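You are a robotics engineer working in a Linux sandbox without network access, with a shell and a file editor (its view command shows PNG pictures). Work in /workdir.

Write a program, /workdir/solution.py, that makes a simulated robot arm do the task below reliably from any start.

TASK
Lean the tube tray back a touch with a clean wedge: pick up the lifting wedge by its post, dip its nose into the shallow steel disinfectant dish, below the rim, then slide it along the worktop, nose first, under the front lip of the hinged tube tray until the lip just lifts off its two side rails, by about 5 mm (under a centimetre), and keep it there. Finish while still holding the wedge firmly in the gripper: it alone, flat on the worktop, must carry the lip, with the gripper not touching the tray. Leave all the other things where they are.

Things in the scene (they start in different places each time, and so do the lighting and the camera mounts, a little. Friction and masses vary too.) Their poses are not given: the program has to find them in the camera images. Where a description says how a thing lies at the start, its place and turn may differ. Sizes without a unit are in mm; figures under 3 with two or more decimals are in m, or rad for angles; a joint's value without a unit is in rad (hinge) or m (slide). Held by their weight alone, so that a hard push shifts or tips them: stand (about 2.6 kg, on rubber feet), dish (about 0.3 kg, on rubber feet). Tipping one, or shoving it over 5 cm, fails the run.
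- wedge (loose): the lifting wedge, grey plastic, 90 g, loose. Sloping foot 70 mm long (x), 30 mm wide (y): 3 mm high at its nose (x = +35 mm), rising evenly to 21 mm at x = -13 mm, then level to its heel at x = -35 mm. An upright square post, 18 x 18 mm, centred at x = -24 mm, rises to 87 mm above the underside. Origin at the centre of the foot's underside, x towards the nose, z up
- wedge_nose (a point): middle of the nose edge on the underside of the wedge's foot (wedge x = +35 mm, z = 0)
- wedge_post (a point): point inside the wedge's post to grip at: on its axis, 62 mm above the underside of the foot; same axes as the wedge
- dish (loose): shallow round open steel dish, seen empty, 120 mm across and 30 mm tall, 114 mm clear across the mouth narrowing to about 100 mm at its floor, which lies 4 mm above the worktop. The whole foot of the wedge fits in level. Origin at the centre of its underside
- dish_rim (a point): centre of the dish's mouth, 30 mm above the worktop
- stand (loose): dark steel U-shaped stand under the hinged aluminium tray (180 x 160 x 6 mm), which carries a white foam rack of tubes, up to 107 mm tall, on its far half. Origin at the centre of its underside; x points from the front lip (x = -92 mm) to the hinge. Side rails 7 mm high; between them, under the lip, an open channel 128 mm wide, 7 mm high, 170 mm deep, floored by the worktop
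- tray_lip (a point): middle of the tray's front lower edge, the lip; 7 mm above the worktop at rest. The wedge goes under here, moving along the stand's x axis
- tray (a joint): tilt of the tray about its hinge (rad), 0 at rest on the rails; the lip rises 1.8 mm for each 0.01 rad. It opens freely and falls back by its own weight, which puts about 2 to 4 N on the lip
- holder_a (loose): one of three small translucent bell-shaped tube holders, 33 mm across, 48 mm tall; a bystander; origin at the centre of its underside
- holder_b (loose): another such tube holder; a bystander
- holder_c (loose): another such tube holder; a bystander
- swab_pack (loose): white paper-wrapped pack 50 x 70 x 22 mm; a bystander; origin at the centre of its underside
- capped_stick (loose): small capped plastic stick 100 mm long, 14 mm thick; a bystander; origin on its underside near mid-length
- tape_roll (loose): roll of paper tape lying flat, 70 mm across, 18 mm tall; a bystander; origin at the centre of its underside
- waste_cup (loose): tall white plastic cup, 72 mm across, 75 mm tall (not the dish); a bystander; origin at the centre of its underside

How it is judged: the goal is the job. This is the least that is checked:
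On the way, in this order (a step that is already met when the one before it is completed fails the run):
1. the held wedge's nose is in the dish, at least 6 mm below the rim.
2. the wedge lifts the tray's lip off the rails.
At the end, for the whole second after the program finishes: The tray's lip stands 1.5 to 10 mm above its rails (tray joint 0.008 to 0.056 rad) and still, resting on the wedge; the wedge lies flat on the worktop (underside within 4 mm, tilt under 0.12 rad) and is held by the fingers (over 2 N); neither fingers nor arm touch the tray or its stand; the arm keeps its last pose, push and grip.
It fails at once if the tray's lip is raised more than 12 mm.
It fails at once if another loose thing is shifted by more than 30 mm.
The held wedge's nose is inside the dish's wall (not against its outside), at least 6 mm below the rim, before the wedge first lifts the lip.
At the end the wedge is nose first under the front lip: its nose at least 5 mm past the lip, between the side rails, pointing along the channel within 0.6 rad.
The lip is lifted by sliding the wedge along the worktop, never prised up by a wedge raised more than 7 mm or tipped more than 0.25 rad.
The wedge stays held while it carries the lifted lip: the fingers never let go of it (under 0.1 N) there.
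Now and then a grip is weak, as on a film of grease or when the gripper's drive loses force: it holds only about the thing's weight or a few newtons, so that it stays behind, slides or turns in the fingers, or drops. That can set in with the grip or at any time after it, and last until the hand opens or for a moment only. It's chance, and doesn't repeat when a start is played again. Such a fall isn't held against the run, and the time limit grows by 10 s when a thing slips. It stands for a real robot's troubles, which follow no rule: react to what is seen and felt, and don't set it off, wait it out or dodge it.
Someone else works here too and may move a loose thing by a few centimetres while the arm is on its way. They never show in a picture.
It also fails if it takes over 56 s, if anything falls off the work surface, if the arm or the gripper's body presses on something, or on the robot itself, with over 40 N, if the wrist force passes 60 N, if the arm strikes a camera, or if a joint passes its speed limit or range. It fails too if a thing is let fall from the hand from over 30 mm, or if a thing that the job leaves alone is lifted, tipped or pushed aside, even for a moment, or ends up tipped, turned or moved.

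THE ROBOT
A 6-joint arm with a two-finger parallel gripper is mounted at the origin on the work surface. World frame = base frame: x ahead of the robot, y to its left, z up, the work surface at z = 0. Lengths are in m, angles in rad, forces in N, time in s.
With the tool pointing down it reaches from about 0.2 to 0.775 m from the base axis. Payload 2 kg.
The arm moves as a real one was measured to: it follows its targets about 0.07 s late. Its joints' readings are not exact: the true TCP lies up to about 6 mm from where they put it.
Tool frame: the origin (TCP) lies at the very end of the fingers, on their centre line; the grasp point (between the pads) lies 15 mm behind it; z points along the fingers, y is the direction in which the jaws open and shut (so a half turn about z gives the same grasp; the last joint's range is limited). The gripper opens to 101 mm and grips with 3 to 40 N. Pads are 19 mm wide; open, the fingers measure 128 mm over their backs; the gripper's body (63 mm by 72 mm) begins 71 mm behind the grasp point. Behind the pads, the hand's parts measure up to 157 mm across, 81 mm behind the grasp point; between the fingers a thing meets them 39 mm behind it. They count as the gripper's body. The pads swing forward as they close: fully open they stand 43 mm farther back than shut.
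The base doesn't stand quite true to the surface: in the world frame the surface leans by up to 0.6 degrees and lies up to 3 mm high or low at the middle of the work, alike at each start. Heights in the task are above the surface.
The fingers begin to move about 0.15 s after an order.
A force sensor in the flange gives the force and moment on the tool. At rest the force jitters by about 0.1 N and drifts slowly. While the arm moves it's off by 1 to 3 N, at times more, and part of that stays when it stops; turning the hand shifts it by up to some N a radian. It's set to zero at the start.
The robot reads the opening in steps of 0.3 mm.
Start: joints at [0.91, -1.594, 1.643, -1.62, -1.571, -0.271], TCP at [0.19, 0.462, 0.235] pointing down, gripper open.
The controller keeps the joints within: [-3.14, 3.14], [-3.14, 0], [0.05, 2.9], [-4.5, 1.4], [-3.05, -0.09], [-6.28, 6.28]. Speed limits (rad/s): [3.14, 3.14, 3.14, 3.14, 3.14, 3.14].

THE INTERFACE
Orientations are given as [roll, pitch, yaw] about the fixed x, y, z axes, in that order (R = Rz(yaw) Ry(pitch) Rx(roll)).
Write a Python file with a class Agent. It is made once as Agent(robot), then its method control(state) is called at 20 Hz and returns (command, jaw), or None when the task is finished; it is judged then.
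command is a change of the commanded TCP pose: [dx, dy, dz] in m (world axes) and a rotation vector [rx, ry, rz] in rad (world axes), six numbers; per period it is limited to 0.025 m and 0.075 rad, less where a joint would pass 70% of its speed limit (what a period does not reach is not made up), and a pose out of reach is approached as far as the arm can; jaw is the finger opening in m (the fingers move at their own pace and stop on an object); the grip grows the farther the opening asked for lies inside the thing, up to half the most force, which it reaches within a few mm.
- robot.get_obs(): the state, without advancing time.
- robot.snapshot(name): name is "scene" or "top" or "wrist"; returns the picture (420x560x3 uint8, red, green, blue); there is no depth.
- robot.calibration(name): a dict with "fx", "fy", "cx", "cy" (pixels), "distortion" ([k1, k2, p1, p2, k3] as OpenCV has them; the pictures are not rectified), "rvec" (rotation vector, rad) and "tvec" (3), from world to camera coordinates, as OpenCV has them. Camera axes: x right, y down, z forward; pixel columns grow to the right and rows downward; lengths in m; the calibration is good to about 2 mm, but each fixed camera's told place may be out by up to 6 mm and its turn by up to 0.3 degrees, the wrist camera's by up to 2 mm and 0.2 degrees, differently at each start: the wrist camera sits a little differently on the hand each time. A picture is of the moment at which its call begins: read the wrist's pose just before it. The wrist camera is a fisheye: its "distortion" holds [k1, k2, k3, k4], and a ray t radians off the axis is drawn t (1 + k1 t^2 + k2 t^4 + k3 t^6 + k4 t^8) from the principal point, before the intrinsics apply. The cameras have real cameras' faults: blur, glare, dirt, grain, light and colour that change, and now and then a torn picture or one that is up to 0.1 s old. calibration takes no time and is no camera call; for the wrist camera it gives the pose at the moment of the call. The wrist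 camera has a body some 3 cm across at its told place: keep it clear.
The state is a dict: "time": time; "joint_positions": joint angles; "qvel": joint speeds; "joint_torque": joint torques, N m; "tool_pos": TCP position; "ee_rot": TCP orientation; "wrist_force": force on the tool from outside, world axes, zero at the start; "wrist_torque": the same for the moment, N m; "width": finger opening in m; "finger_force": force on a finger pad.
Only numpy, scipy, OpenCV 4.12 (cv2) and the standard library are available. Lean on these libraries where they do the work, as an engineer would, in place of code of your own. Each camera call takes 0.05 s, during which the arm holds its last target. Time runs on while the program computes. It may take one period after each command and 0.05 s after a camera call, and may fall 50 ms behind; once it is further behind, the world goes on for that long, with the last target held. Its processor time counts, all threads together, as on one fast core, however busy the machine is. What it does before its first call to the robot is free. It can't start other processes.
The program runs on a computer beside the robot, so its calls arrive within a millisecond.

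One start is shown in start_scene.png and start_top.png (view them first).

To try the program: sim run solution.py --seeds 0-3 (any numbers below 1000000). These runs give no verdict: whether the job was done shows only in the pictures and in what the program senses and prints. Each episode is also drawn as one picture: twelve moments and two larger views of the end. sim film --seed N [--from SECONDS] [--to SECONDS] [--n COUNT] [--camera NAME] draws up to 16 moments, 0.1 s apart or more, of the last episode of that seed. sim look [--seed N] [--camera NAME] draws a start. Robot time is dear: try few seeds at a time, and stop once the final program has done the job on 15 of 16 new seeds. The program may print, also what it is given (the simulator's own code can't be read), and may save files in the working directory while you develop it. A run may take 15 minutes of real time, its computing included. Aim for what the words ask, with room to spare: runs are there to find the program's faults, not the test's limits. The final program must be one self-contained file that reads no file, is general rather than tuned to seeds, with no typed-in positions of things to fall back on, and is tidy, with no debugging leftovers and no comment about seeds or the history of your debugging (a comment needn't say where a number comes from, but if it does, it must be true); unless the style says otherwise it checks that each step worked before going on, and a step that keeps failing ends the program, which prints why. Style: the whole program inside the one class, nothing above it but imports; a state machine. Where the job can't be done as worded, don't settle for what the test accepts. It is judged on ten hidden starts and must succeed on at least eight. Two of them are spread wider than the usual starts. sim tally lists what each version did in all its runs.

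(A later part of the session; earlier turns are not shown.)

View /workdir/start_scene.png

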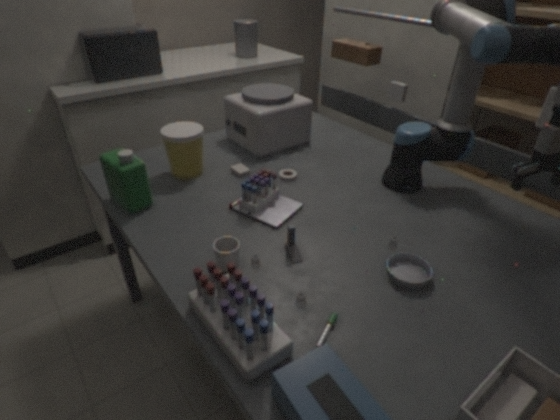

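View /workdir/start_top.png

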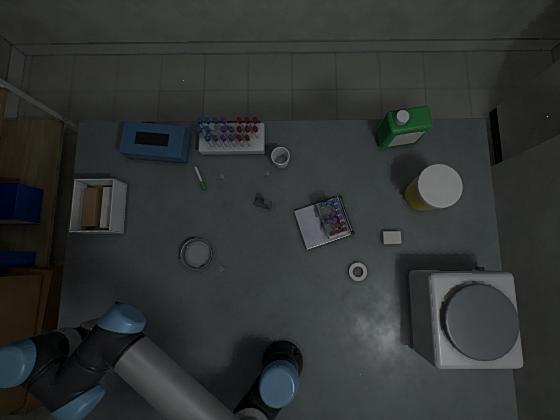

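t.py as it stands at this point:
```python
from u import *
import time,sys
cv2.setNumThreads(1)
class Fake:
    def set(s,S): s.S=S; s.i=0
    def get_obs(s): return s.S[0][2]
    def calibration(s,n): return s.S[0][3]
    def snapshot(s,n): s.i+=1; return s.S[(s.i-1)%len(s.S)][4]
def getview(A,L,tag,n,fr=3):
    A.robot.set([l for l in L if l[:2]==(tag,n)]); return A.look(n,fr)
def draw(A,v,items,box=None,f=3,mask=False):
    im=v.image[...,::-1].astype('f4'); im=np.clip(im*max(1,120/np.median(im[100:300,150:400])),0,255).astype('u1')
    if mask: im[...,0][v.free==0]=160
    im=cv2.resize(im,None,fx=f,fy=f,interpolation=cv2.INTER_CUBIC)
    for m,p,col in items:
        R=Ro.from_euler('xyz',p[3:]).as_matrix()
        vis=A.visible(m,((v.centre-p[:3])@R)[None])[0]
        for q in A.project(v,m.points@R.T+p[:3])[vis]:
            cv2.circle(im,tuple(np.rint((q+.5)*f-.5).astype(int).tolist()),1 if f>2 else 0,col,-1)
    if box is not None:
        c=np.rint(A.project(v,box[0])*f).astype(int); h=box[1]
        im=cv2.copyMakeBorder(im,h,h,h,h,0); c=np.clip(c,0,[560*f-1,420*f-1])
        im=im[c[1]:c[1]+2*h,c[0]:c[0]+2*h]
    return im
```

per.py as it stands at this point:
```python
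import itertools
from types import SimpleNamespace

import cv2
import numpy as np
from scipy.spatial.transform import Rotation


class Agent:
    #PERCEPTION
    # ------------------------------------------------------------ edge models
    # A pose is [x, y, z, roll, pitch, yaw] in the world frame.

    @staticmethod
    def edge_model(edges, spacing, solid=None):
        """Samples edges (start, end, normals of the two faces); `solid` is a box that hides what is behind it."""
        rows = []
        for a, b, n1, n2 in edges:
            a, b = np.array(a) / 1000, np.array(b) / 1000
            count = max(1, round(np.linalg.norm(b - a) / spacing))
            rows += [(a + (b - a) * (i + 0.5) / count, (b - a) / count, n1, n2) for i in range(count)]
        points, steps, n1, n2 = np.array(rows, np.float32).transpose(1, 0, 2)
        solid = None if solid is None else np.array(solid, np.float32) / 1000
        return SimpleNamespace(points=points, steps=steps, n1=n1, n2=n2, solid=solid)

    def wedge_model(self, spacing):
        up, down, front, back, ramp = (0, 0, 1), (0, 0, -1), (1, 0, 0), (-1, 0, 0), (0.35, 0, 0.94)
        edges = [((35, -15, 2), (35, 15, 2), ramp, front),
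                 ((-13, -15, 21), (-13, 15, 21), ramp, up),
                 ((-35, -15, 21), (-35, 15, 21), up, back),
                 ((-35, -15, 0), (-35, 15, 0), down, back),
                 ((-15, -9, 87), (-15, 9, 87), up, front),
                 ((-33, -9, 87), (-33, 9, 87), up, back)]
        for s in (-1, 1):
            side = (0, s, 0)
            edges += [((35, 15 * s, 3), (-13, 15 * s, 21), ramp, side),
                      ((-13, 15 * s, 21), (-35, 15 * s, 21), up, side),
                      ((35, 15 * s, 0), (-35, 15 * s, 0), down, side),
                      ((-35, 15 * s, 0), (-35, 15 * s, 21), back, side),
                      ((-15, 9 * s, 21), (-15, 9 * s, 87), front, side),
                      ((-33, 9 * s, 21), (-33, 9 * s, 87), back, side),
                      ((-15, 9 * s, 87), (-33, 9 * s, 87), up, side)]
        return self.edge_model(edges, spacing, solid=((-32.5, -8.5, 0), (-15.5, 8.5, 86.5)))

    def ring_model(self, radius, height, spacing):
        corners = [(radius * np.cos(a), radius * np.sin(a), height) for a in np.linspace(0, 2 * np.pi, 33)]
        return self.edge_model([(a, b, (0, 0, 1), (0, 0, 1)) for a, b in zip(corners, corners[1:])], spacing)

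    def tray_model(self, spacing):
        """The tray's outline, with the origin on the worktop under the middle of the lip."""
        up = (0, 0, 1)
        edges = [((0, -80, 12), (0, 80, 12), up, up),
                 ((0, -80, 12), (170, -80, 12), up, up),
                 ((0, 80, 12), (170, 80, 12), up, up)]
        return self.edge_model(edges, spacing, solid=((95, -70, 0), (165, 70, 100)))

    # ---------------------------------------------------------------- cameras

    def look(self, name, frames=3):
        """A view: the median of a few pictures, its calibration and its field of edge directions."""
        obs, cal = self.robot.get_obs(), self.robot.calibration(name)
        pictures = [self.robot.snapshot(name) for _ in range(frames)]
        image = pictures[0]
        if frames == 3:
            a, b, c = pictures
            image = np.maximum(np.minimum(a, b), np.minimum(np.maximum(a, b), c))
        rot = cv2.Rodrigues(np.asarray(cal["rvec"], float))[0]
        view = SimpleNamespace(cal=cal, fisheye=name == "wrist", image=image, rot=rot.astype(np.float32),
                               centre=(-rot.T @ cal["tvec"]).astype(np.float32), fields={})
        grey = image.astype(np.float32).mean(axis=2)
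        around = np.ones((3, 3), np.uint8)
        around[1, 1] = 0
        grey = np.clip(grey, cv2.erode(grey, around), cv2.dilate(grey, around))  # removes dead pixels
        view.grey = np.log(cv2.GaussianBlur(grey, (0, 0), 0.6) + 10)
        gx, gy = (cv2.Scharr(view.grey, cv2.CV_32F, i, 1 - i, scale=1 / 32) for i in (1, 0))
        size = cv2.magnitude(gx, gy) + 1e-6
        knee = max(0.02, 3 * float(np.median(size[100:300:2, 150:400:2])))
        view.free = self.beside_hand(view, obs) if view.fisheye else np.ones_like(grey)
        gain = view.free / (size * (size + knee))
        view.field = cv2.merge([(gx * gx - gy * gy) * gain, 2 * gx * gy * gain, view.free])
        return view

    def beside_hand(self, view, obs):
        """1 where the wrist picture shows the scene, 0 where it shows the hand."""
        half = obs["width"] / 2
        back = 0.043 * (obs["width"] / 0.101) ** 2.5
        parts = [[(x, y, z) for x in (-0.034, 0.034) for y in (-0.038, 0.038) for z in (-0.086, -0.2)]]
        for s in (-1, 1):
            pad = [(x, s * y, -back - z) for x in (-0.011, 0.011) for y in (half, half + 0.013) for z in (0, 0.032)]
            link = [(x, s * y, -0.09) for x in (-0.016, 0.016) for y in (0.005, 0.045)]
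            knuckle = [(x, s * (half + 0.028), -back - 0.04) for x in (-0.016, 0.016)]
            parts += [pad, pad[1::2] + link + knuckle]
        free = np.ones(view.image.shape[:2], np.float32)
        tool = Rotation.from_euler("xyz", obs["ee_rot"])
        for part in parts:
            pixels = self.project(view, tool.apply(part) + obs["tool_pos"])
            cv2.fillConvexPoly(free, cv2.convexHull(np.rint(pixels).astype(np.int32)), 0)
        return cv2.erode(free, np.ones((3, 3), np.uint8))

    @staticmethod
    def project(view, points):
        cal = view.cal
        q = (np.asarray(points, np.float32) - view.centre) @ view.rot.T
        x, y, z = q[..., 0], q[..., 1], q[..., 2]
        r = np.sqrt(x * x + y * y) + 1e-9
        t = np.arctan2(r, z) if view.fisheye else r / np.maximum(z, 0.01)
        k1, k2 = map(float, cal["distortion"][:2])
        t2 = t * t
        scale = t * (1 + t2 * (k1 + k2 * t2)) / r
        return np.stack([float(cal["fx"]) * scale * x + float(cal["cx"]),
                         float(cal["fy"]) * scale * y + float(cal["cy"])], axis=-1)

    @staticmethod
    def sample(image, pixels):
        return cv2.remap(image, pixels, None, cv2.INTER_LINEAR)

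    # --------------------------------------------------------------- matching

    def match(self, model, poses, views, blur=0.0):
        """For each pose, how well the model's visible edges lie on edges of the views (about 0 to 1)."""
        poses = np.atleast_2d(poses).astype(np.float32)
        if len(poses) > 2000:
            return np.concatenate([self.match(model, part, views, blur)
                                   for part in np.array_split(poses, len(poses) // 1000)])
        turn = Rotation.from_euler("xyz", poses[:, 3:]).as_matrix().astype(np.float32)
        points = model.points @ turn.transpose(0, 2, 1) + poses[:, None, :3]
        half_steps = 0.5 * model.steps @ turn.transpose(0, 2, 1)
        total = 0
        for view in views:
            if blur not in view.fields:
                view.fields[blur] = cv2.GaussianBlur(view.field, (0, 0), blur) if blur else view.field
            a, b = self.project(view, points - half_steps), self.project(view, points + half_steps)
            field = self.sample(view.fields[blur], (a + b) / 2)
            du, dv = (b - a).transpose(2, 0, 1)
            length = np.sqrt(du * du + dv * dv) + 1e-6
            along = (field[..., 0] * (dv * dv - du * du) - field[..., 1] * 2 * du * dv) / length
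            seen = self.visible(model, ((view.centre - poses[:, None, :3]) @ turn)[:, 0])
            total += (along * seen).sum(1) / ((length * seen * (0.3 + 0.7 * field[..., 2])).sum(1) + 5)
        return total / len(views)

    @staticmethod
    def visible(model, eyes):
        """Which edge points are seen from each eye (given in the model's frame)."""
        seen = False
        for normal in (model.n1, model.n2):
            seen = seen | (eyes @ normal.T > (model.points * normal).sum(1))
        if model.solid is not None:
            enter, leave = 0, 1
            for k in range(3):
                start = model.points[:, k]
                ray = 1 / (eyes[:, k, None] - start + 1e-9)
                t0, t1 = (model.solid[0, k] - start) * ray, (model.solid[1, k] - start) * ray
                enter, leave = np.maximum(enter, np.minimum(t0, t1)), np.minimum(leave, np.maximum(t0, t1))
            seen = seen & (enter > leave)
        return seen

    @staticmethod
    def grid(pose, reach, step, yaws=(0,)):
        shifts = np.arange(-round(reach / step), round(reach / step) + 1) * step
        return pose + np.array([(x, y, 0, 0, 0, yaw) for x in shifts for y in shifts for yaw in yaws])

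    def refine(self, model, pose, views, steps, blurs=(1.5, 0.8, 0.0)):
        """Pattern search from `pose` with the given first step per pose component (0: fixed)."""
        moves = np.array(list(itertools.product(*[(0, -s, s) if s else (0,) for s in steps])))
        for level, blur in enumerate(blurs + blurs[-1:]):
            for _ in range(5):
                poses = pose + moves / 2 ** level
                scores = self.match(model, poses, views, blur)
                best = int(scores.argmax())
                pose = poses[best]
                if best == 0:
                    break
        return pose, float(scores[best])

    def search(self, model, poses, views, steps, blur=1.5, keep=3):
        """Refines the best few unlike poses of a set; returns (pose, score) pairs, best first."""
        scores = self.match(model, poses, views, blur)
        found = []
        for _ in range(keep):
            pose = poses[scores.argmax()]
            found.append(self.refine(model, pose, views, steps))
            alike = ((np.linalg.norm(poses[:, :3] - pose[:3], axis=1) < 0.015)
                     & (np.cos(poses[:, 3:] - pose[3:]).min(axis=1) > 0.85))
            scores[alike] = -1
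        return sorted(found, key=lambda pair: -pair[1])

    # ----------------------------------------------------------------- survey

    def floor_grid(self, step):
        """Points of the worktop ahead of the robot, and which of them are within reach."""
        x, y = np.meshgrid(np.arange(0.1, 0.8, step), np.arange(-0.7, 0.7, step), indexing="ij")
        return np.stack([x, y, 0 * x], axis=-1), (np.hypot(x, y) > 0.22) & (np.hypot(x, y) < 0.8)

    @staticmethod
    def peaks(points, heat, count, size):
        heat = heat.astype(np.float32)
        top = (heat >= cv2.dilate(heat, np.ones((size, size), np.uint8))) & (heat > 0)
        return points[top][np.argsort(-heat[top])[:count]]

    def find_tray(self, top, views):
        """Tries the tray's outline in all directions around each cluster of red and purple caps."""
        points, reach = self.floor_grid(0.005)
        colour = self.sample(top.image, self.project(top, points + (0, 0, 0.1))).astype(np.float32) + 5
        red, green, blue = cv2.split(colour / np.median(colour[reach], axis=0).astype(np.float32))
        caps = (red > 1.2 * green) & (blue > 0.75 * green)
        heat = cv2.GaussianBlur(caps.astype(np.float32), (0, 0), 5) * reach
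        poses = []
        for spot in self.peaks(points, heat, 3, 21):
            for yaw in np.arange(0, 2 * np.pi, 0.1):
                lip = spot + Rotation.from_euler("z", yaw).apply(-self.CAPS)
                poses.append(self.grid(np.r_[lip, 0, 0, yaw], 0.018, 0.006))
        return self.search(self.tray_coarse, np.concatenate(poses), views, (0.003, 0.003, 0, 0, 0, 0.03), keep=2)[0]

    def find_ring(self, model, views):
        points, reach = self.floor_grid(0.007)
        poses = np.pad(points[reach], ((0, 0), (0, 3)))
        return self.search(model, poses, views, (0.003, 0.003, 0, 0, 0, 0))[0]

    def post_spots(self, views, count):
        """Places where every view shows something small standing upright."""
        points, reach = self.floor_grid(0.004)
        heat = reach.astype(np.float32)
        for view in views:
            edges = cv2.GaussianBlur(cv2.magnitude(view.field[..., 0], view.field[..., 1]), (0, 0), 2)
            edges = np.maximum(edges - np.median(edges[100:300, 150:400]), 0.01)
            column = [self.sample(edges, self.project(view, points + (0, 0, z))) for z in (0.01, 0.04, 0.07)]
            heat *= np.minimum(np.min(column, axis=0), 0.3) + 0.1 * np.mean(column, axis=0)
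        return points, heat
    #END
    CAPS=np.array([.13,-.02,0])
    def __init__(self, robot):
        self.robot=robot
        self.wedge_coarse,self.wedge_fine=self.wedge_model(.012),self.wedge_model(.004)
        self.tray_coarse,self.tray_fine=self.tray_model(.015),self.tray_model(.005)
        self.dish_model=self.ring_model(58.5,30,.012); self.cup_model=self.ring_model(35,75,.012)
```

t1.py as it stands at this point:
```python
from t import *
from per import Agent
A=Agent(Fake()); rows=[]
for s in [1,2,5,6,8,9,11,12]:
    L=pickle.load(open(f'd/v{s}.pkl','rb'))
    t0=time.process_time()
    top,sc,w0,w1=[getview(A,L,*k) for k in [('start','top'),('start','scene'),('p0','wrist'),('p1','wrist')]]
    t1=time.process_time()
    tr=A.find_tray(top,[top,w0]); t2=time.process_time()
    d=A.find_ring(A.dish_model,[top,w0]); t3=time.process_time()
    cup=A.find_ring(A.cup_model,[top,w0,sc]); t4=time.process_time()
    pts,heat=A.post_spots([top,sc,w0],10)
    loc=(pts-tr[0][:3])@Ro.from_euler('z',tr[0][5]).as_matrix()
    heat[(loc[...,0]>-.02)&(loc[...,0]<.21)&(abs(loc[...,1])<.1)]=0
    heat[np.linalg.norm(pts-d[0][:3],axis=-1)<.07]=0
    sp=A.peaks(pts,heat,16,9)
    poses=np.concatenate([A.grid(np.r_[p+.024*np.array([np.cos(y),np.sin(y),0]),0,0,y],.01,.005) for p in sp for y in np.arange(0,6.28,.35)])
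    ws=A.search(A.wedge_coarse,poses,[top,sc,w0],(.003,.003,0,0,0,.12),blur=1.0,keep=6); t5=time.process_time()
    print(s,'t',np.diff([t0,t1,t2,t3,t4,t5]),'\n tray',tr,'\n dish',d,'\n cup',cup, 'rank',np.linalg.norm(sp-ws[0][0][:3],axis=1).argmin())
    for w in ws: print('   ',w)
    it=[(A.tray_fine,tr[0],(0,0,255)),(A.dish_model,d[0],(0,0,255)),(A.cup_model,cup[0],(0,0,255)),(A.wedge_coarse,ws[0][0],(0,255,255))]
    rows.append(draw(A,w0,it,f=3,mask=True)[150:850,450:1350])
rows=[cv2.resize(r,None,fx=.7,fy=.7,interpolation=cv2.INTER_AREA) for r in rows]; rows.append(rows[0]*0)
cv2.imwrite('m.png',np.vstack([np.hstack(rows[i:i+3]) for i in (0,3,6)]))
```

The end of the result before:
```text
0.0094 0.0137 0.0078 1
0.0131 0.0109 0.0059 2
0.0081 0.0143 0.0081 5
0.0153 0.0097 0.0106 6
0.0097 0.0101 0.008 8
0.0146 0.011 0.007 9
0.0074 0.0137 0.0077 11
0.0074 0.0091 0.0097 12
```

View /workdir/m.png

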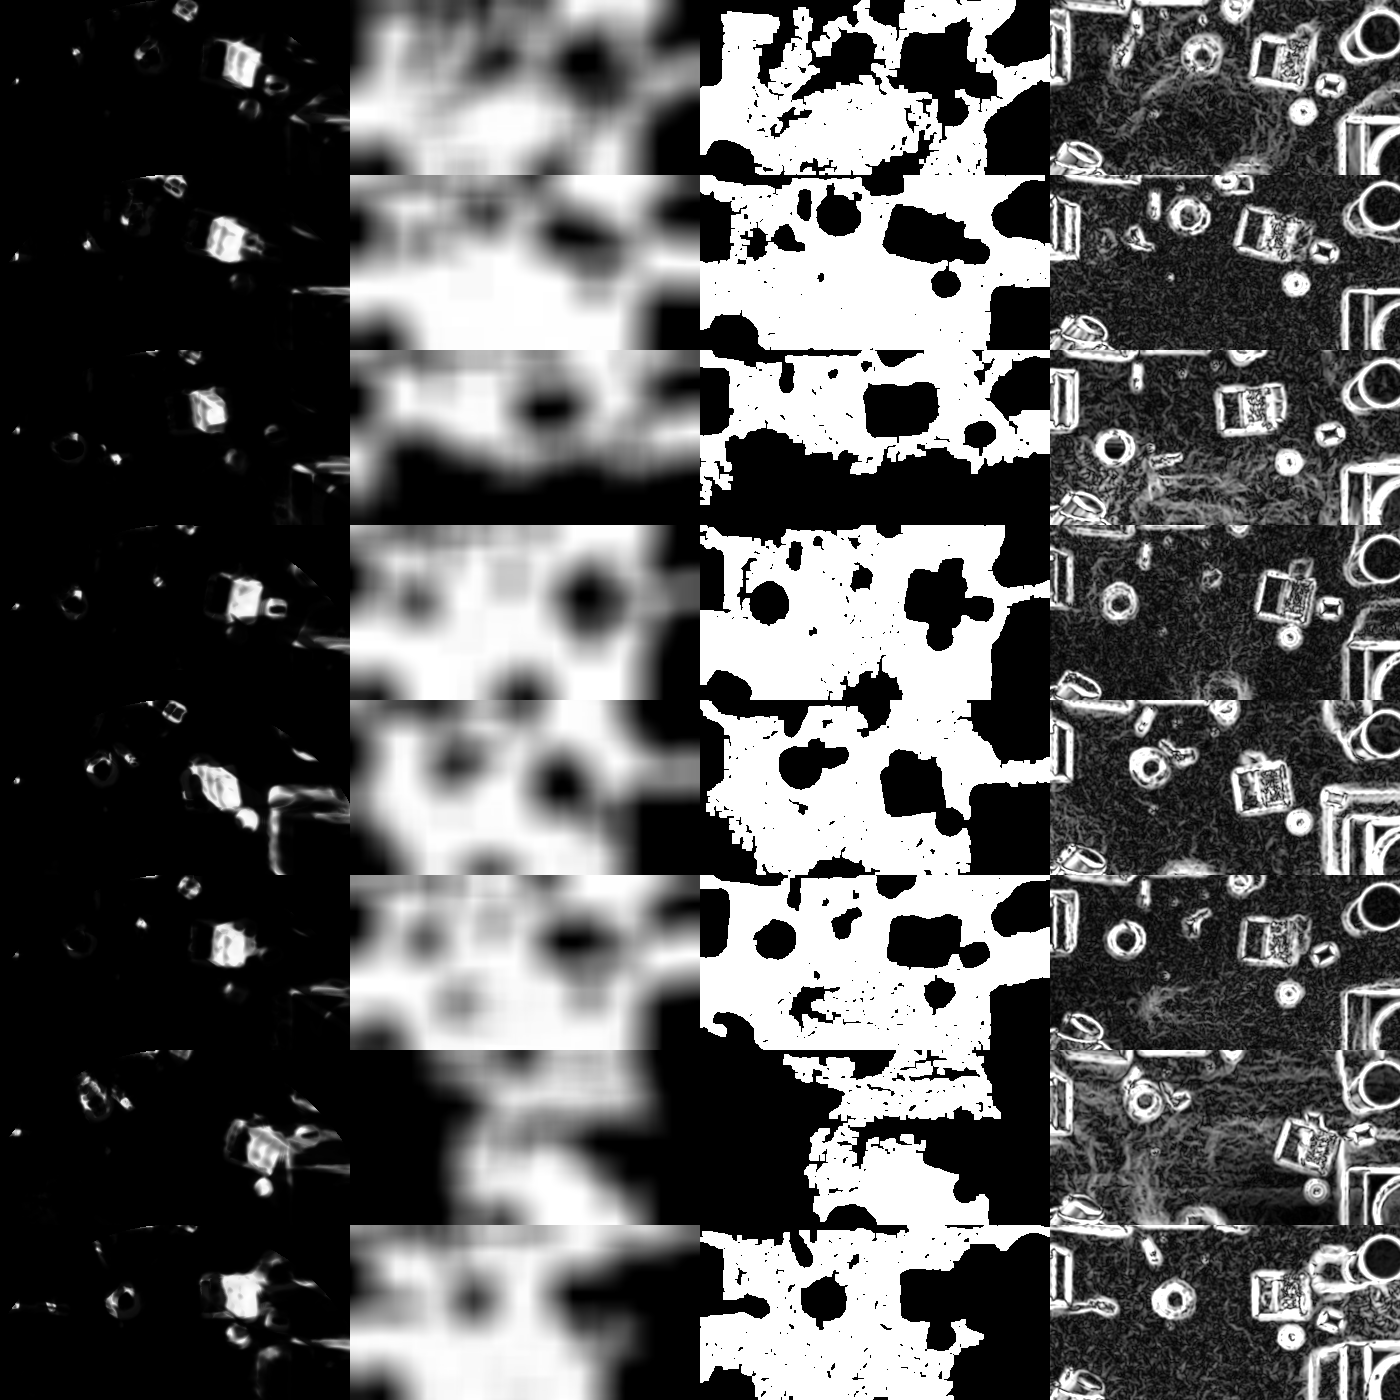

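```bash
cd /workdir; python3 - <<'E'
s=open('per.py').read()
s=s.replace('''        knee = max(0.02, 3 * float(np.median(size[100:300:2, 150:400:2])))
''','''        sharp = cv2.morphologyEx(size, cv2.MORPH_TOPHAT, np.ones((7, 7), np.uint8))  # soft shading is no edge
        knee = max(self.KNEE, self.KM * float(np.median(sharp[100:300:2, 150:400:2])))
''').replace("gain = view.free / (size * (size + knee))","gain = view.free * sharp / ((sharp + knee) * size * size)")
s=s.replace("for z in (-0.086, -0.2)]]","for z in (-0.086, -0.2)]]".replace("","")).replace("[[(x, y, z) for x in (-0.034, 0.034) for y in (-0.038, 0.038) for z in (-0.086, -0.2)]]","[[(x, y, z) for x, z in ((0.018, -0.078), (0.036, -0.11), (0.036, -0.2)) for y in (-0.04, 0.04)]]")
s=s.replace("link = [(x, s * y, -0.09) for x in (-0.016, 0.016) for y in (0.005, 0.045)]","link = [(x, s * y, -0.085) for x in (-0.012, 0.014) for y in (0.005, 0.04)]").replace("(half + 0.028), -back - 0.04) for x in (-0.016, 0.016)","(half + 0.026), -back - 0.045) for x in (-0.012, 0.014)")
s=s.replace("    CAPS=","    KNEE=.02;KM=3\n    CAPS=")
open('per.py','w').write(s)
E
cat > t1.py <<'E'
from t import *
from per import Agent
A=Agent(Fake())
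GT={1:(.5636,.4068,2.83),2:(.535,.353,.32),5:(.3538,.2557,1.69),6:(.5861,.0497,5.435),8:(.5701,.158,5.05),9:(.5808,.1343,3.3),11:(.5958,.178,5.31),12:(.4637,.4674,4.46)}
for A.KNEE,A.KM,vs in [(.02,3,'tsa'),(.01,3,'tsa'),(.01,3,'tsab'),(.02,3,'tsab'),(.01,3,'tsaz')]:
  print(A.KNEE,A.KM,vs)
  for s in GT:
    L=pickle.load(open(f'd/v{s}.pkl','rb'))
    top,sc,w0,w1,ws=[getview(A,L,*k) for k in [('start','top'),('start','scene'),('p0','wrist'),('p1','wrist'),('start','wrist')]]
    V=[dict(t=top,s=sc,a=w0,b=w1,z=ws)[k] for k in vs]
    tr=A.find_tray(top,[top,w0]);d=A.find_ring(A.dish_model,[top,w0])
    pts,heat=A.post_spots(V,10)
    loc=(pts-tr[0][:3])@Ro.from_euler('z',tr[0][5]).as_matrix()
    heat[(loc[...,0]>-.02)&(loc[...,0]<.21)&(abs(loc[...,1])<.1)]=0
    heat[np.linalg.norm(pts-d[0][:3],axis=-1)<.07]=0
    sp=A.peaks(pts,heat,30,9)
    res=[]
    for p in sp:
        poses=np.concatenate([A.grid(np.r_[p+.024*np.array([np.cos(y),np.sin(y),0]),0,0,y],.01,.005) for y in np.arange(0,6.28,.35)])
        w,scr=A.search(A.wedge_coarse,poses,V,(.003,.003,0,0,0,.12),blur=1.0,keep=1)[0]
        ring=np.array([(r*np.cos(a),r*np.sin(a),0) for r in (.055,.07,.085,.1) for a in np.arange(0,6.28,.15)])+w[:3]
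        cl=np.mean([np.hypot(*A.sample(v.field,A.project(v,ring[None]))[0].T[:2]).mean() for v in V])
        g=GT[s]; ok=np.hypot(*(w[:2]-g[:2]))<.015 and np.cos(w[5]-g[2])>.9; near=np.hypot(*(w[:2]-g[:2]))<.05
        res.append((scr-cl,scr,cl,ok,near,w[0],w[1]))
    R=np.array(res); T=R[R[:,3]>0]; F=R[R[:,4]==0]
    print(s,np.argmax(R[:,4]),T[T[:,0].argmax()][:3] if len(T) else None,F[F[:,0].argmax()][[0,1,2,5,6]],round(tr[1],2),round(d[1],2))
E
OMP_NUM_THREADS=1 python3 t1.py
```

```text
0.02 3 tsa
1 1 [0.1316 0.3162 0.1846] [-0.0114  0.2332  0.2446  0.5056  0.6428] 0.73 0.48
2 0 [0.1275 0.3147 0.1872] [ 0.0059  0.3168  0.3109  0.3004 -0.5032] 0.63 0.49
5 0 [0.2049 0.4161 0.2113] [0.0016 0.2515 0.2499 0.5145 0.6294] 0.65 0.71
6 1 [0.1342 0.3278 0.1936] [-0.0196  0.2972  0.3168  0.3076 -0.6805] 0.64 0.54
8 4 [0.0919 0.3159 0.224 ] [-0.0112  0.2663  0.2776  0.6075 -0.5038] 0.81 0.57
9 0 [0.1519 0.3372 0.1853] [0.0151 0.2646 0.2495 0.5066 0.6184] 0.76 0.54
11 3 [0.1613 0.3793 0.218 ] [-0.0295  0.2272  0.2567  0.5036  0.6248] 0.53 0.47
12 3 [0.0822 0.2605 0.1783] [ 0.0284  0.2718  0.2434  0.3365 -0.6763] 0.78 0.61
0.01 3 tsa
1 1 [0.1244 0.3304 0.2059] [-0.0263  0.2384  0.2647  0.5056  0.6428] 0.75 0.51
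2 0 [0.1163 0.3305 0.2142] [-0.0059  0.3303  0.3362  0.3004 -0.5032] 0.67 0.52
5 0 [0.1943 0.4365 0.2421] [-0.016   0.2631  0.2791  0.5145  0.6294] 0.69 0.73
6 1 [0.1341 0.3337 0.1996] [-0.026   0.2308  0.2568  0.5456  0.3971] 0.64 0.54
8 5 [0.0787 0.3318 0.2531] [-0.0231  0.2851  0.3082  0.6075 -0.5038] 0.82 0.59
9 0 [0.1499 0.3556 0.2057] [0.0041 0.273  0.2689 0.5066 0.6184] 0.79 0.55
11 3 [0.1477 0.4009 0.2532] [-0.043   0.2444  0.2874  0.4925  0.6263] 0.57 0.52
12 3 [0.0689 0.2771 0.2082] [0.0261 0.2299 0.2038 0.6744 0.2843] 0.81 0.65
0.01 3 tsab
1 1 [0.1374 0.3516 0.2142] [-0.0087  0.2383  0.247   0.5029  0.6273] 0.75 0.51
2 1 [0.1006 0.3286 0.228 ] [ 0.0014  0.3325  0.3311  0.3    -0.5025] 0.67 0.52
5 0 [0.1827 0.442  0.2593] [0.0149 0.2888 0.2739 0.5039 0.6125] 0.69 0.73
6 2 [0.0965 0.2957 0.1992] [-0.0379  0.2885  0.3264  0.3073 -0.683 ] 0.64 0.54
8 5 [0.0768 0.3306 0.2539] [-0.0343  0.2602  0.2945  0.6069 -0.5037] 0.82 0.59
9 0 [0.1523 0.3641 0.2117] [0.0126 0.2901 0.2775 0.5018 0.6161] 0.79 0.55
11 3 [0.1243 0.3882 0.2639] [-0.0179  0.2626  0.2805  0.4949  0.6251] 0.57 0.52
12 2 [0.0928 0.3089 0.2161] [-0.0246  0.2885  0.3131  0.3078 -0.6673] 0.81 0.65
0.02 3 tsab
1 1 [0.1467 0.3386 0.1919] [-0.0319  0.2797  0.3116  0.294  -0.4912] 0.73 0.48
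2 0 [0.1175 0.3076 0.1902] [ 0.018   0.312   0.294   0.3    -0.5025] 0.63 0.49
5 0 [0.1983 0.4214 0.223 ] [0.0296 0.2744 0.2448 0.5039 0.6125] 0.65 0.71
6 2 [0.0965 0.2911 0.1946] [-0.0333  0.2866  0.3199  0.3077 -0.6822] 0.64 0.54
8 5 [0.0883 0.3133 0.225 ] [-0.0218  0.2428  0.2646  0.6069 -0.5037] 0.81 0.57
9 0 [0.1598 0.3462 0.1864] [0.0247 0.2781 0.2534 0.5018 0.6161] 0.76 0.54
11 2 [0.1389 0.3669 0.228 ] [-0.0014  0.2458  0.2473  0.4949  0.6251] 0.53 0.47
12 2 [0.115  0.3048 0.1898] [-0.0001  0.278   0.278   0.3078 -0.6673] 0.78 0.61
0.01 3 tsaz
1 3 [0.1442 0.3475 0.2033] [-0.0391  0.2263  0.2654  0.4792  0.6627] 0.75 0.51
2 0 [0.0946 0.314  0.2194] [-0.0198  0.2948  0.3146  0.501   0.6053] 0.67 0.52
5 0 [0.1717 0.4121 0.2404] [-0.0174  0.2476  0.265   0.5096  0.6125] 0.69 0.73
6 1 [0.0959 0.302  0.2061] [-0.0308  0.2408  0.2717  0.4873  0.6594] 0.64 0.54
8 3 [0.0735 0.3525 0.2791] [-0.0668  0.2856  0.3524  0.6079 -0.5038] 0.82 0.59
9 0 [0.1086 0.3243 0.2157] [-0.0218  0.2548  0.2765  0.5056  0.6176] 0.79 0.55
11 2 [0.1016 0.3629 0.2613] [-0.0613  0.2186  0.28    0.5016  0.6261] 0.57 0.52
12 3 [0.1475 0.3602 0.2127] [-0.0252  0.1899  0.2151  0.6785  0.2855] 0.81 0.65
```

```bash
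cd /workdir; cat > solution.py <<'E'
import itertools
from types import SimpleNamespace

import cv2
import numpy as np
from scipy.spatial.transform import Rotation


class Agent:
    """Picks up the wedge, dips it in the dish and slides it under the tray's lip.

    A state machine: each state is a generator that yields one command per period and returns
    the next state's name. The tool always points down, and holds the wedge with its nose along
    the tool's x axis, where the wrist camera sees nose and lip in one picture. Things are found
    by matching 3D edge models to the pictures. A pose is [x, y, z, roll, pitch, yaw]; its origin
    is the grip point for the wedge, and on the worktop for the dish (centre) and the tray (lip).
    """

    PERIOD = 0.05
    POST = 0.062                    # height of the grip point above the wedge's underside
    NOSE = np.array([0.059, 0, -POST])
    PADS = 0.015                    # the grasp point lies this far behind the TCP
    FLAT = POST - PADS              # TCP height with the held wedge on the worktop
    CAPS = np.array([0.13, -0.02, 0])   # middle of the red and purple tube caps, from the lip
    SLOPE = 18 / 48
    DEPTH = (0.007 + 0.005 - 0.003) / SLOPE  # nose this far past the lip lifts it by 5 mm
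    RUN_UP = 0.016                  # gap between nose and lip when the wedge is put down
    CARRY = 0.065                   # clearance under the carried wedge
    OPEN, SHUT = 0.06, 0.004
    TRIES = 4

    def __init__(self, robot):
        cv2.setNumThreads(1)
        self.wedge_coarse, self.wedge_fine = self.wedge_model(0.012), self.wedge_model(0.005)
        self.tray_coarse, self.tray_fine = self.tray_model(0.015), self.tray_model(0.005)
        self.dish_model, self.cup_model = self.ring_model(58.5, 30), self.ring_model(35, 75)
        self.robot = robot
        self.obs = robot.get_obs()
        self.pos = np.array(self.obs["tool_pos"], float)    # commanded TCP position
        self.yaw = float(self.obs["ee_rot"][2])             # commanded yaw, not wrapped
        self.jaw = self.OPEN
        self.wedge = self.dish = self.tray = self.cup = None
        self.held = None            # the wedge's pose in the hand
        self.floor = 0.0            # the worktop's height as the arm's readings have it
        self.dipped = False
        self.setbacks = {}
        self.machine = self.run()

    def control(self, state):
        self.obs = state
        return next(self.machine, None)

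    def run(self):
        state = "survey"
        while state not in ("done", "failed"):
            state = yield from getattr(self, "state_" + state)()

    def say(self, text):
        print(f"{self.obs['time']:5.1f} s  {text}")

    def retry(self, state, why):
        """The state to go on with after a setback, or the end if the same one keeps coming."""
        self.setbacks[why] = self.setbacks.get(why, 0) + 1
        if self.setbacks[why] >= self.TRIES:
            self.say(f"giving up: {why}, {self.TRIES} times")
            return "failed"
        self.say(f"{why}; next: {state}")
        return state

    # ----------------------------------------------------------------- states

    def state_survey(self):
        """Finds all things roughly, with the fixed cameras and two wrist views."""
        top, scene, first = self.look("top"), self.look("scene"), self.look("wrist")
        yield from self.move((0.33, 0.22, 0.16), 0.4)
        wrist = self.look("wrist")
        views = [top, scene, first, wrist]
        self.tray, tray_score = self.find_tray(top, [top, wrist])
        self.dish, dish_score = self.find_ring(self.dish_model, [top, wrist])
        self.cup, _ = self.find_ring(self.cup_model, [top, scene, wrist])
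        self.wedge, wedge_score = self.find_wedge(views)
        self.say(f"survey {self.tray} {tray_score:.2f} {self.dish} {dish_score:.2f} {self.wedge} {wedge_score:.2f}")
        return "approach"

    def state_approach(self):
        """Hovers over the post and measures the wedge from close by."""
        views = []
        for _ in range(4):
            yield from self.move((*self.wedge[:2], self.floor + 0.105), self.turn_to(self.wedge[5]))
            view = self.look("wrist")
            self.wedge, score = self.locate_wedge(view)
            self.say(f"approach {self.wedge} {score:.2f}")
            if np.linalg.norm(self.wedge[:2] - self.pos[:2]) < 0.012 and np.cos(self.wedge[5] - self.yaw) > 0.95:
                break
        self.hover_view = view
        return "grasp"

    def state_grasp(self):
        """Straddles the post, corrects once more, grips and lifts a little."""
        yield from self.move((*self.wedge[:2], self.pos[2]), self.turn_to(self.wedge[5]), settle=False)
        yield from self.move((*self.wedge[:2], self.wedge[2] - self.PADS + 0.004), speed=0.1)
        view = self.look("wrist")
        self.wedge, score = self.refine(self.wedge_fine, self.wedge, [self.hover_view, view], (0.002, 0.002, 0.003, 0, 0, 0.05))
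        self.say(f"grasp {self.wedge} {score:.2f}")
        self.floor = self.wedge[2] - self.POST
        yield from self.move((*self.wedge[:2], self.floor + self.FLAT), self.turn_to(self.wedge[5]))
        self.jaw = self.SHUT
        yield from self.wait(1.0)
        self.held = np.array([0, 0, self.PADS, 0, 0, 0])
        self.in_hand(self.look("wrist"))
        yield from self.move(self.pos + (0, 0, 0.015), speed=0.1)
        self.in_hand(self.look("wrist"))
        return "place" if self.dipped else "dip"

    def state_dip(self):
        yield from self.carry(self.dish[:2] - 0.024 * self.ahead(self.turn_to(self.tray[5]))[:2], self.turn_to(self.tray[5]))
        view = self.look("wrist")
        self.in_hand(view)
        self.dish, score = self.search(self.dish_model, self.grid(self.dish, 0.06, 0.004), [view], (0.002, 0.002, 0.003, 0, 0, 0))[0]
        self.say(f"dish {self.dish} {score:.2f}")
        spot = self.dish[:3] - 0.024 * self.ahead(self.yaw)
        yield from self.move((*spot[:2], self.floor + self.FLAT + 0.045), speed=0.15)
        yield from self.move((*spot[:2], self.floor + self.FLAT + 0.014), speed=0.06)
        view = self.look("wrist")
        self.in_hand(view)
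        self.dish, score = self.refine(self.dish_model, self.dish, [view], (0.002, 0.002, 0.003, 0, 0, 0))
        self.say(f"dish {self.dish} {score:.2f}")
        self.dipped = True
        return "place"

    def state_place(self):
        start = lambda: self.tray[:3] - (self.NOSE[0] + self.RUN_UP) * self.ahead(self.tray[5])
        yield from self.carry(start()[:2], self.turn_to(self.tray[5]))
        view = self.look("wrist")
        self.in_hand(view)
        self.tray, score = self.search(self.tray_coarse, self.grid(self.tray, 0.06, 0.006, np.arange(-0.3, 0.31, 0.06)), [view], (0.002, 0.002, 0.003, 0, 0, 0.02))[0]
        self.say(f"tray {self.tray} {score:.2f}")
        yield from self.move((*start()[:2], self.floor + self.FLAT + 0.012), self.turn_to(self.tray[5]), speed=0.15)
        zero = self.obs["wrist_force"].copy()
        while self.obs["wrist_force"][2] - zero[2] < 3 and self.pos[2] > self.floor + self.FLAT - 0.012:
            yield from self.step((0, 0, -0.0005))
        yield from self.wait(0.3)
        for _ in range(12):
            yield from self.step((0, 0, np.clip(0.00003 * (self.obs["wrist_force"][2] - zero[2] - 2), -0.0002, 0.0003)))
            yield from self.wait(0.05)
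        self.zero = zero
        return "slide"

    def state_slide(self):
        view = self.look("wrist")
        self.in_hand(view)
        self.tray, score = self.refine(self.tray_fine, self.tray, [view], (0.002, 0.002, 0.003, 0, 0, 0.02))
        self.say(f"tray {self.tray} {score:.2f} pos {self.pos} floor {self.floor}")
        self.look("scene"), self.look("top")
        way = self.ahead(self.tray[5])
        togo = self.DEPTH - (self.pos + (self.NOSE[0] + self.held[0]) * self.ahead(self.yaw) - self.tray[:3]) @ way
        for _ in range(60):
            yield from self.step(way * togo / 60)
        yield from self.wait(0.5)
        view = self.look("wrist")
        self.in_hand(view)
        self.tray, score = self.refine(self.tray_fine, self.tray, [view], (0.002, 0.002, 0.003, 0, 0, 0.02))
        self.say(f"tray {self.tray} {score:.2f}")
        self.look("scene"), self.look("top")
        return "done"

    def in_hand(self, view):
        pose, score = self.refine(self.wedge_fine, self.held, [self.hand_view(view)], (0.002, 0.001, 0.003, 0, 0.04, 0))
        self.say(f"held {pose} {score:.2f} ff {self.obs['finger_force']:.1f} w {self.obs['width']:.4f}")
        self.held = pose

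    # ----------------------------------------------------------------- motion

    @staticmethod
    def ahead(yaw):
        return np.array([np.cos(yaw), np.sin(yaw), 0])

    def turn_to(self, yaw):
        """The equivalent of `yaw` that is nearest to the hand's and within the last joint's range."""
        options = yaw % (2 * np.pi) + 2 * np.pi * np.arange(-1, 1)
        options = options[np.abs(options) < 5]
        return float(options[np.abs(options - self.yaw).argmin()])

    def step(self, shift=(0, 0, 0), turn=0.0):
        self.pos = self.pos + shift
        self.yaw += turn
        yield np.r_[shift, 0, 0, turn], self.jaw

    def wait(self, seconds):
        for _ in range(round(seconds / self.PERIOD)):
            yield from self.step()

    def move(self, goal, yaw=None, speed=0.35, settle=True):
        """Straight move with a smooth start and stop."""
        shift, turn = np.asarray(goal) - self.pos, 0.0 if yaw is None else yaw - self.yaw
        distance = np.linalg.norm(shift)
        cruise = max(distance / speed, abs(turn) / 1.4)
        ramp = min(0.35, max(0.1, np.sqrt(distance), 0.5 * np.sqrt(abs(turn))))
        count = int(np.ceil((max(cruise, ramp) + ramp) / self.PERIOD))
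        t = (np.arange(count) + 0.5) * self.PERIOD
        shares = np.minimum(np.minimum(t, t[::-1]) / ramp, 1)
        for share in shares / shares.sum():
            yield from self.step(shift * share, turn * share)
        if settle:
            yield from self.wait(0.25)

    def carry(self, goal, yaw):
        height = self.floor + self.FLAT + self.CARRY
        yield from self.move((*self.pos[:2], height), speed=0.2, settle=False)
        yield from self.move((*goal, height), yaw, speed=0.25)

    # ------------------------------------------------------------ edge models

    @staticmethod
    def edge_model(edges, spacing, solid=None, origin=(0, 0, 0)):
        """Samples edges given in mm as (start, end, normal of one face, normal of the other).

        `solid` is a box that hides the edges behind it.
        """
        rows = []
        for a, b, n1, n2 in edges:
            a, b = np.subtract(a, origin) / 1000, np.subtract(b, origin) / 1000
            count = max(1, round(np.linalg.norm(b - a) / spacing))
            rows += [(a + (b - a) * (i + 0.5) / count, (b - a) / count, n1, n2) for i in range(count)]
        points, steps, n1, n2 = np.array(rows, np.float32).transpose(1, 0, 2)
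        if solid is not None:
            solid = (np.subtract(solid, origin) / 1000).astype(np.float32)
        return SimpleNamespace(points=points, steps=steps, n1=n1, n2=n2, solid=solid)

    def wedge_model(self, spacing):
        up, down, front, back, ramp = (0, 0, 1), (0, 0, -1), (1, 0, 0), (-1, 0, 0), (0.35, 0, 0.94)
        edges = [((35, -15, 2), (35, 15, 2), ramp, front),
                 ((-13, -15, 21), (-13, 15, 21), ramp, up),
                 ((-35, -15, 21), (-35, 15, 21), up, back),
                 ((-35, -15, 0), (-35, 15, 0), down, back),
                 ((-15, -9, 87), (-15, 9, 87), up, front),
                 ((-33, -9, 87), (-33, 9, 87), up, back)]
        for s in (-1, 1):
            side = (0, s, 0)
            edges += [((35, 15 * s, 3), (-13, 15 * s, 21), ramp, side),
                      ((-13, 15 * s, 21), (-35, 15 * s, 21), up, side),
                      ((35, 15 * s, 0), (-35, 15 * s, 0), down, side),
                      ((-35, 15 * s, 0), (-35, 15 * s, 21), back, side),
                      ((-15, 9 * s, 21), (-15, 9 * s, 87), front, side),
                      ((-33, 9 * s, 21), (-33, 9 * s, 87), back, side),
                      ((-15, 9 * s, 87), (-33, 9 * s, 87), up, side)]
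        return self.edge_model(edges, spacing, solid=((-32.5, -8.5, 0), (-15.5, 8.5, 86.5)), origin=(-24, 0, 62))

    def ring_model(self, radius, height):
        up = (0, 0, 1)
        corners = [(radius * np.cos(a), radius * np.sin(a), height) for a in np.linspace(0, 2 * np.pi, 33)]
        return self.edge_model([(a, b, up, up) for a, b in zip(corners, corners[1:])], 0.012)

    def tray_model(self, spacing):
        up = (0, 0, 1)
        edges = [((0, -80, 12), (0, 80, 12), up, up),
                 ((0, -80, 12), (170, -80, 12), up, up),
                 ((0, 80, 12), (170, 80, 12), up, up)]
        return self.edge_model(edges, spacing, solid=((95, -70, 0), (165, 70, 100)))

#CAM
    def hand_view(self, view):
        """A wrist view in the frame that has its origin at the TCP, x along the tool's and z up."""
        turn = Rotation.from_euler("z", view.obs["ee_rot"][2]).as_matrix().astype(np.float32)
        centre = ((view.centre - view.obs["tool_pos"]) @ turn).astype(np.float32)
        return SimpleNamespace(**{**vars(view), "rot": view.rot @ turn, "centre": centre})

    def find_wedge(self, views):
        """The best match of a standing wedge that has bare worktop around it."""
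        points, heat = self.post_spots(views)
        on_tray = (points - self.tray[:3]) @ Rotation.from_euler("z", self.tray[5]).as_matrix()
        heat[(np.abs(on_tray[..., 0] - 0.095) < 0.115) & (np.abs(on_tray[..., 1]) < 0.1)] = 0
        heat[np.linalg.norm(points - self.dish[:3], axis=-1) < 0.07] = 0
        ring = np.array([[r * self.ahead(a) for a in np.arange(0, 2 * np.pi, 0.15)] for r in (0.055, 0.07, 0.085, 0.1)])
        found = []
        for spot in self.peaks(points, heat, 14, 9):
            poses = self.grid(np.r_[spot[:2], self.POST, 0, 0, 0], 0.01, 0.005, np.arange(0, 2 * np.pi, 0.35))
            pose, score = self.search(self.wedge_coarse, poses, views, (0.003, 0.003, 0, 0, 0, 0.12), blur=1.0, keep=1)[0]
            around = ring + (*pose[:2], 0) + 0.024 * self.ahead(pose[5])
            clutter = [np.linalg.norm(self.sample(v.field, self.project(v, around))[..., :2], axis=-1) for v in views]
            found.append((pose, score - float(np.mean(clutter))))
        return max(found, key=lambda pair: pair[1])

    def locate_wedge(self, view):
        poses = self.grid(self.wedge, 0.06, 0.005, np.arange(0, 2 * np.pi, 0.26))
        pose, _ = self.search(self.wedge_coarse, poses, [view], (0.002, 0.002, 0, 0, 0, 0.08), keep=4)[0]
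        return self.refine(self.wedge_fine, pose, [view], (0.002, 0.002, 0, 0, 0, 0.05))
E
python3 - <<'E'
p=open('per.py').read()
c=p[p.index("    # ---------------------------------------------------------------- cameras"):p.index("    #END")]
c=c.replace("self.KNEE","0.015").replace("self.KM","3").replace("SimpleNamespace(cal=cal,","SimpleNamespace(obs=obs, cal=cal,").replace("def post_spots(self, views, count)","def post_spots(self, views)")
s=open('solution.py').read().replace("#CAM",c)
open('solution.py','w').write(s)
E
cat > tail.py <<'E'

import pickle,time,os
np.set_printoptions(precision=4,suppress=True,linewidth=150)
Base=Agent
class Spy:
    def __init__(s,r): s.r=r; s.L=[]
    def get_obs(s): return s.r.get_obs()
    def calibration(s,n): return s.r.calibration(n)
    def snapshot(s,n):
        o=s.r.get_obs(); c=s.r.calibration(n); im=s.r.snapshot(n); s.L.append((s.tag,n,o,c,im)); return im
class Agent(Base):
    def __init__(s,r):
        s.T=[]; s.fits=[]; s.k=0; s.st=''; super().__init__(Spy(r))
    def look(s,n,*a,**k):
        s.k+=1; s.robot.tag=(s.k,s.st); return super().look(n,*a,**k)
    def say(s,t):
        s.fits.append((s.k,t,s.wedge,s.dish,s.tray,s.held)); super().say(t)
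    def run(s):
        for n in dir(s):
            if n.startswith('state_'):
                def w(f=getattr(s,n),n=n):
                    s.st=n[6:]; return f()
                setattr(s,n,w)
        yield from super().run()
    def control(s,st):
        try: r=super().control(st)
        except Exception:
            import traceback; print(traceback.format_exc()); r=None
        s.T.append((s.st,st,s.pos.copy(),s.yaw,s.jaw))
        if r is None or st['time']>55.5:
            pickle.dump((s.robot.L,s.T,s.fits),open('d/last.pkl','wb')); return None
        return r
E
cat > go.sh <<'E'
cat solution.py tail.py $EXTRA > dev.py
for s in "$@"; do rm -f d/last.pkl; sim run dev.py --seeds $s | grep -v '^1 run'; mv d/last.pkl d/r$s$SUF.pkl; done
E
bash go.sh 0 1
```

```text
seed 0: ran (24.7 s, 0.55 s of it while the program computed)
  peaks (forces smoothed over 0.04 s; joint_speed as a share of its limit): {'wrist_N': 7.07, 'joint_speed': 0.44}
  printed:
      1.9 s  survey [ 0.563  -0.2595  0.      0.      0.      4.0963] 0.72 [0.4969 0.1725 0.     0.     0.     0.    ] 0.58 [0.6375 0.2905 0.062  0.     0.     3.82  ] 0.08
      5.2 s  approach [0.6298 0.2858 0.062  0.     0.     3.8925] 0.52
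      6.8 s  grasp [0.6343 0.2883 0.05   0.     0.     3.8987] 0.61
      8.4 s  held [0.0027 0.0004 0.0202 0.     0.025  0.    ] 0.48 ff 17.7 w 0.0175
      9.2 s  held [0.001  0.001  0.0165 0.     0.005  0.    ] 0.50 ff 17.5 w 0.0175
     11.1 s  held [-0.0003 -0.0001  0.0143  0.     -0.01    0.    ] 0.53 ff 17.5 w 0.0175
     11.1 s  dish [ 0.4896  0.1703 -0.0038  0.      0.      0.    ] 0.62
     12.7 s  held [0.0027 0.0004 0.0202 0.     0.025  0.    ] 0.49 ff 17.5 w 0.0175
     12.7 s  dish [ 0.4876  0.1705 -0.0053  0.      0.      0.    ] 0.66
     15.6 s  held [ 0.001   0.0004  0.0195  0.     -0.015   0.    ] 0.58 ff 17.5 w 0.0175
     15.6 s  tray [ 0.556  -0.2622 -0.0011  0.      0.      4.1088] 0.86
     19.0 s  held [0.0015 0.0005 0.0176 0.     0.01   0.    ] 0.43 ff 17.8 w 0.0175
     19.0 s  tray [ 0.5557 -0.2615 -0.0008  0.      0.      4.1138] 0.85 pos [ 0.5985 -0.2005  0.0384] floor -0.01200000000000001
     22.9 s  held [-0.0025  0.0021  0.0109  0.     -0.015   0.    ] 0.19 ff 18.2 w 0.0175
     22.9 s  tray [ 0.5552 -0.2607  0.003   0.      0.      4.1113] 0.85
seed 0 drawn, picture: /workdir/pics/film_10_0.png
seed 1: ran (24.08 s, 0.63 s of it while the program computed)
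  peaks (forces smoothed over 0.04 s; joint_speed as a share of its limit): {'wrist_N': 6.94, 'joint_speed': 0.55}
  printed:
      1.9 s  survey [ 0.5638 -0.1286  0.      0.      0.      4.5563] 0.77 [0.5679 0.0866 0.     0.     0.     0.    ] 0.48 [0.5883 0.4004 0.062  0.     0.     2.815 ] 0.15
      5.0 s  approach [0.591  0.3891 0.062  0.     0.     9.0787] 0.52
      6.5 s  grasp [0.5938 0.3859 0.0474 0.     0.     9.06  ] 0.60
      8.2 s  held [0.002  0.0023 0.0187 0.     0.015  0.    ] 0.57 ff 18.6 w 0.0175
      8.9 s  held [ 0.004   0.0019  0.0251  0.     -0.      0.    ] 0.57 ff 18.3 w 0.0175
     11.4 s  held [0.0065 0.0009 0.0259 0.     0.02   0.    ] 0.50 ff 18.3 w 0.0175
     11.4 s  dish [ 0.5771  0.0829 -0.0154  0.      0.      0.    ] 0.72
     13.1 s  held [ 0.0075 -0.      0.0281  0.      0.035   0.    ] 0.40 ff 18.3 w 0.0175
     13.1 s  dish [ 0.5774  0.0804 -0.0053  0.      0.      0.    ] 0.72
     15.0 s  held [0.008  0.0004 0.0289 0.     0.035  0.    ] 0.45 ff 18.3 w 0.0175
     15.0 s  tray [ 0.5676 -0.1376 -0.0037  0.      0.      4.5663] 0.91
     18.4 s  held [0.0035 0.0002 0.0221 0.     0.035  0.    ] 0.51 ff 18.5 w 0.0175
     18.4 s  tray [ 0.5673 -0.1376 -0.0022  0.      0.      4.5613] 0.89 pos [ 0.5785 -0.0634  0.0359] floor -0.014625000000000013
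     22.3 s  held [ 0.008  -0.0013  0.0296  0.      0.05    0.    ] 0.24 ff 18.8 w 0.0175
     22.3 s  tray [ 0.5668 -0.1374  0.0015  0.      0.      4.5587] 0.89
seed 1 drawn, picture: /workdir/pics/film_11_1.png
```

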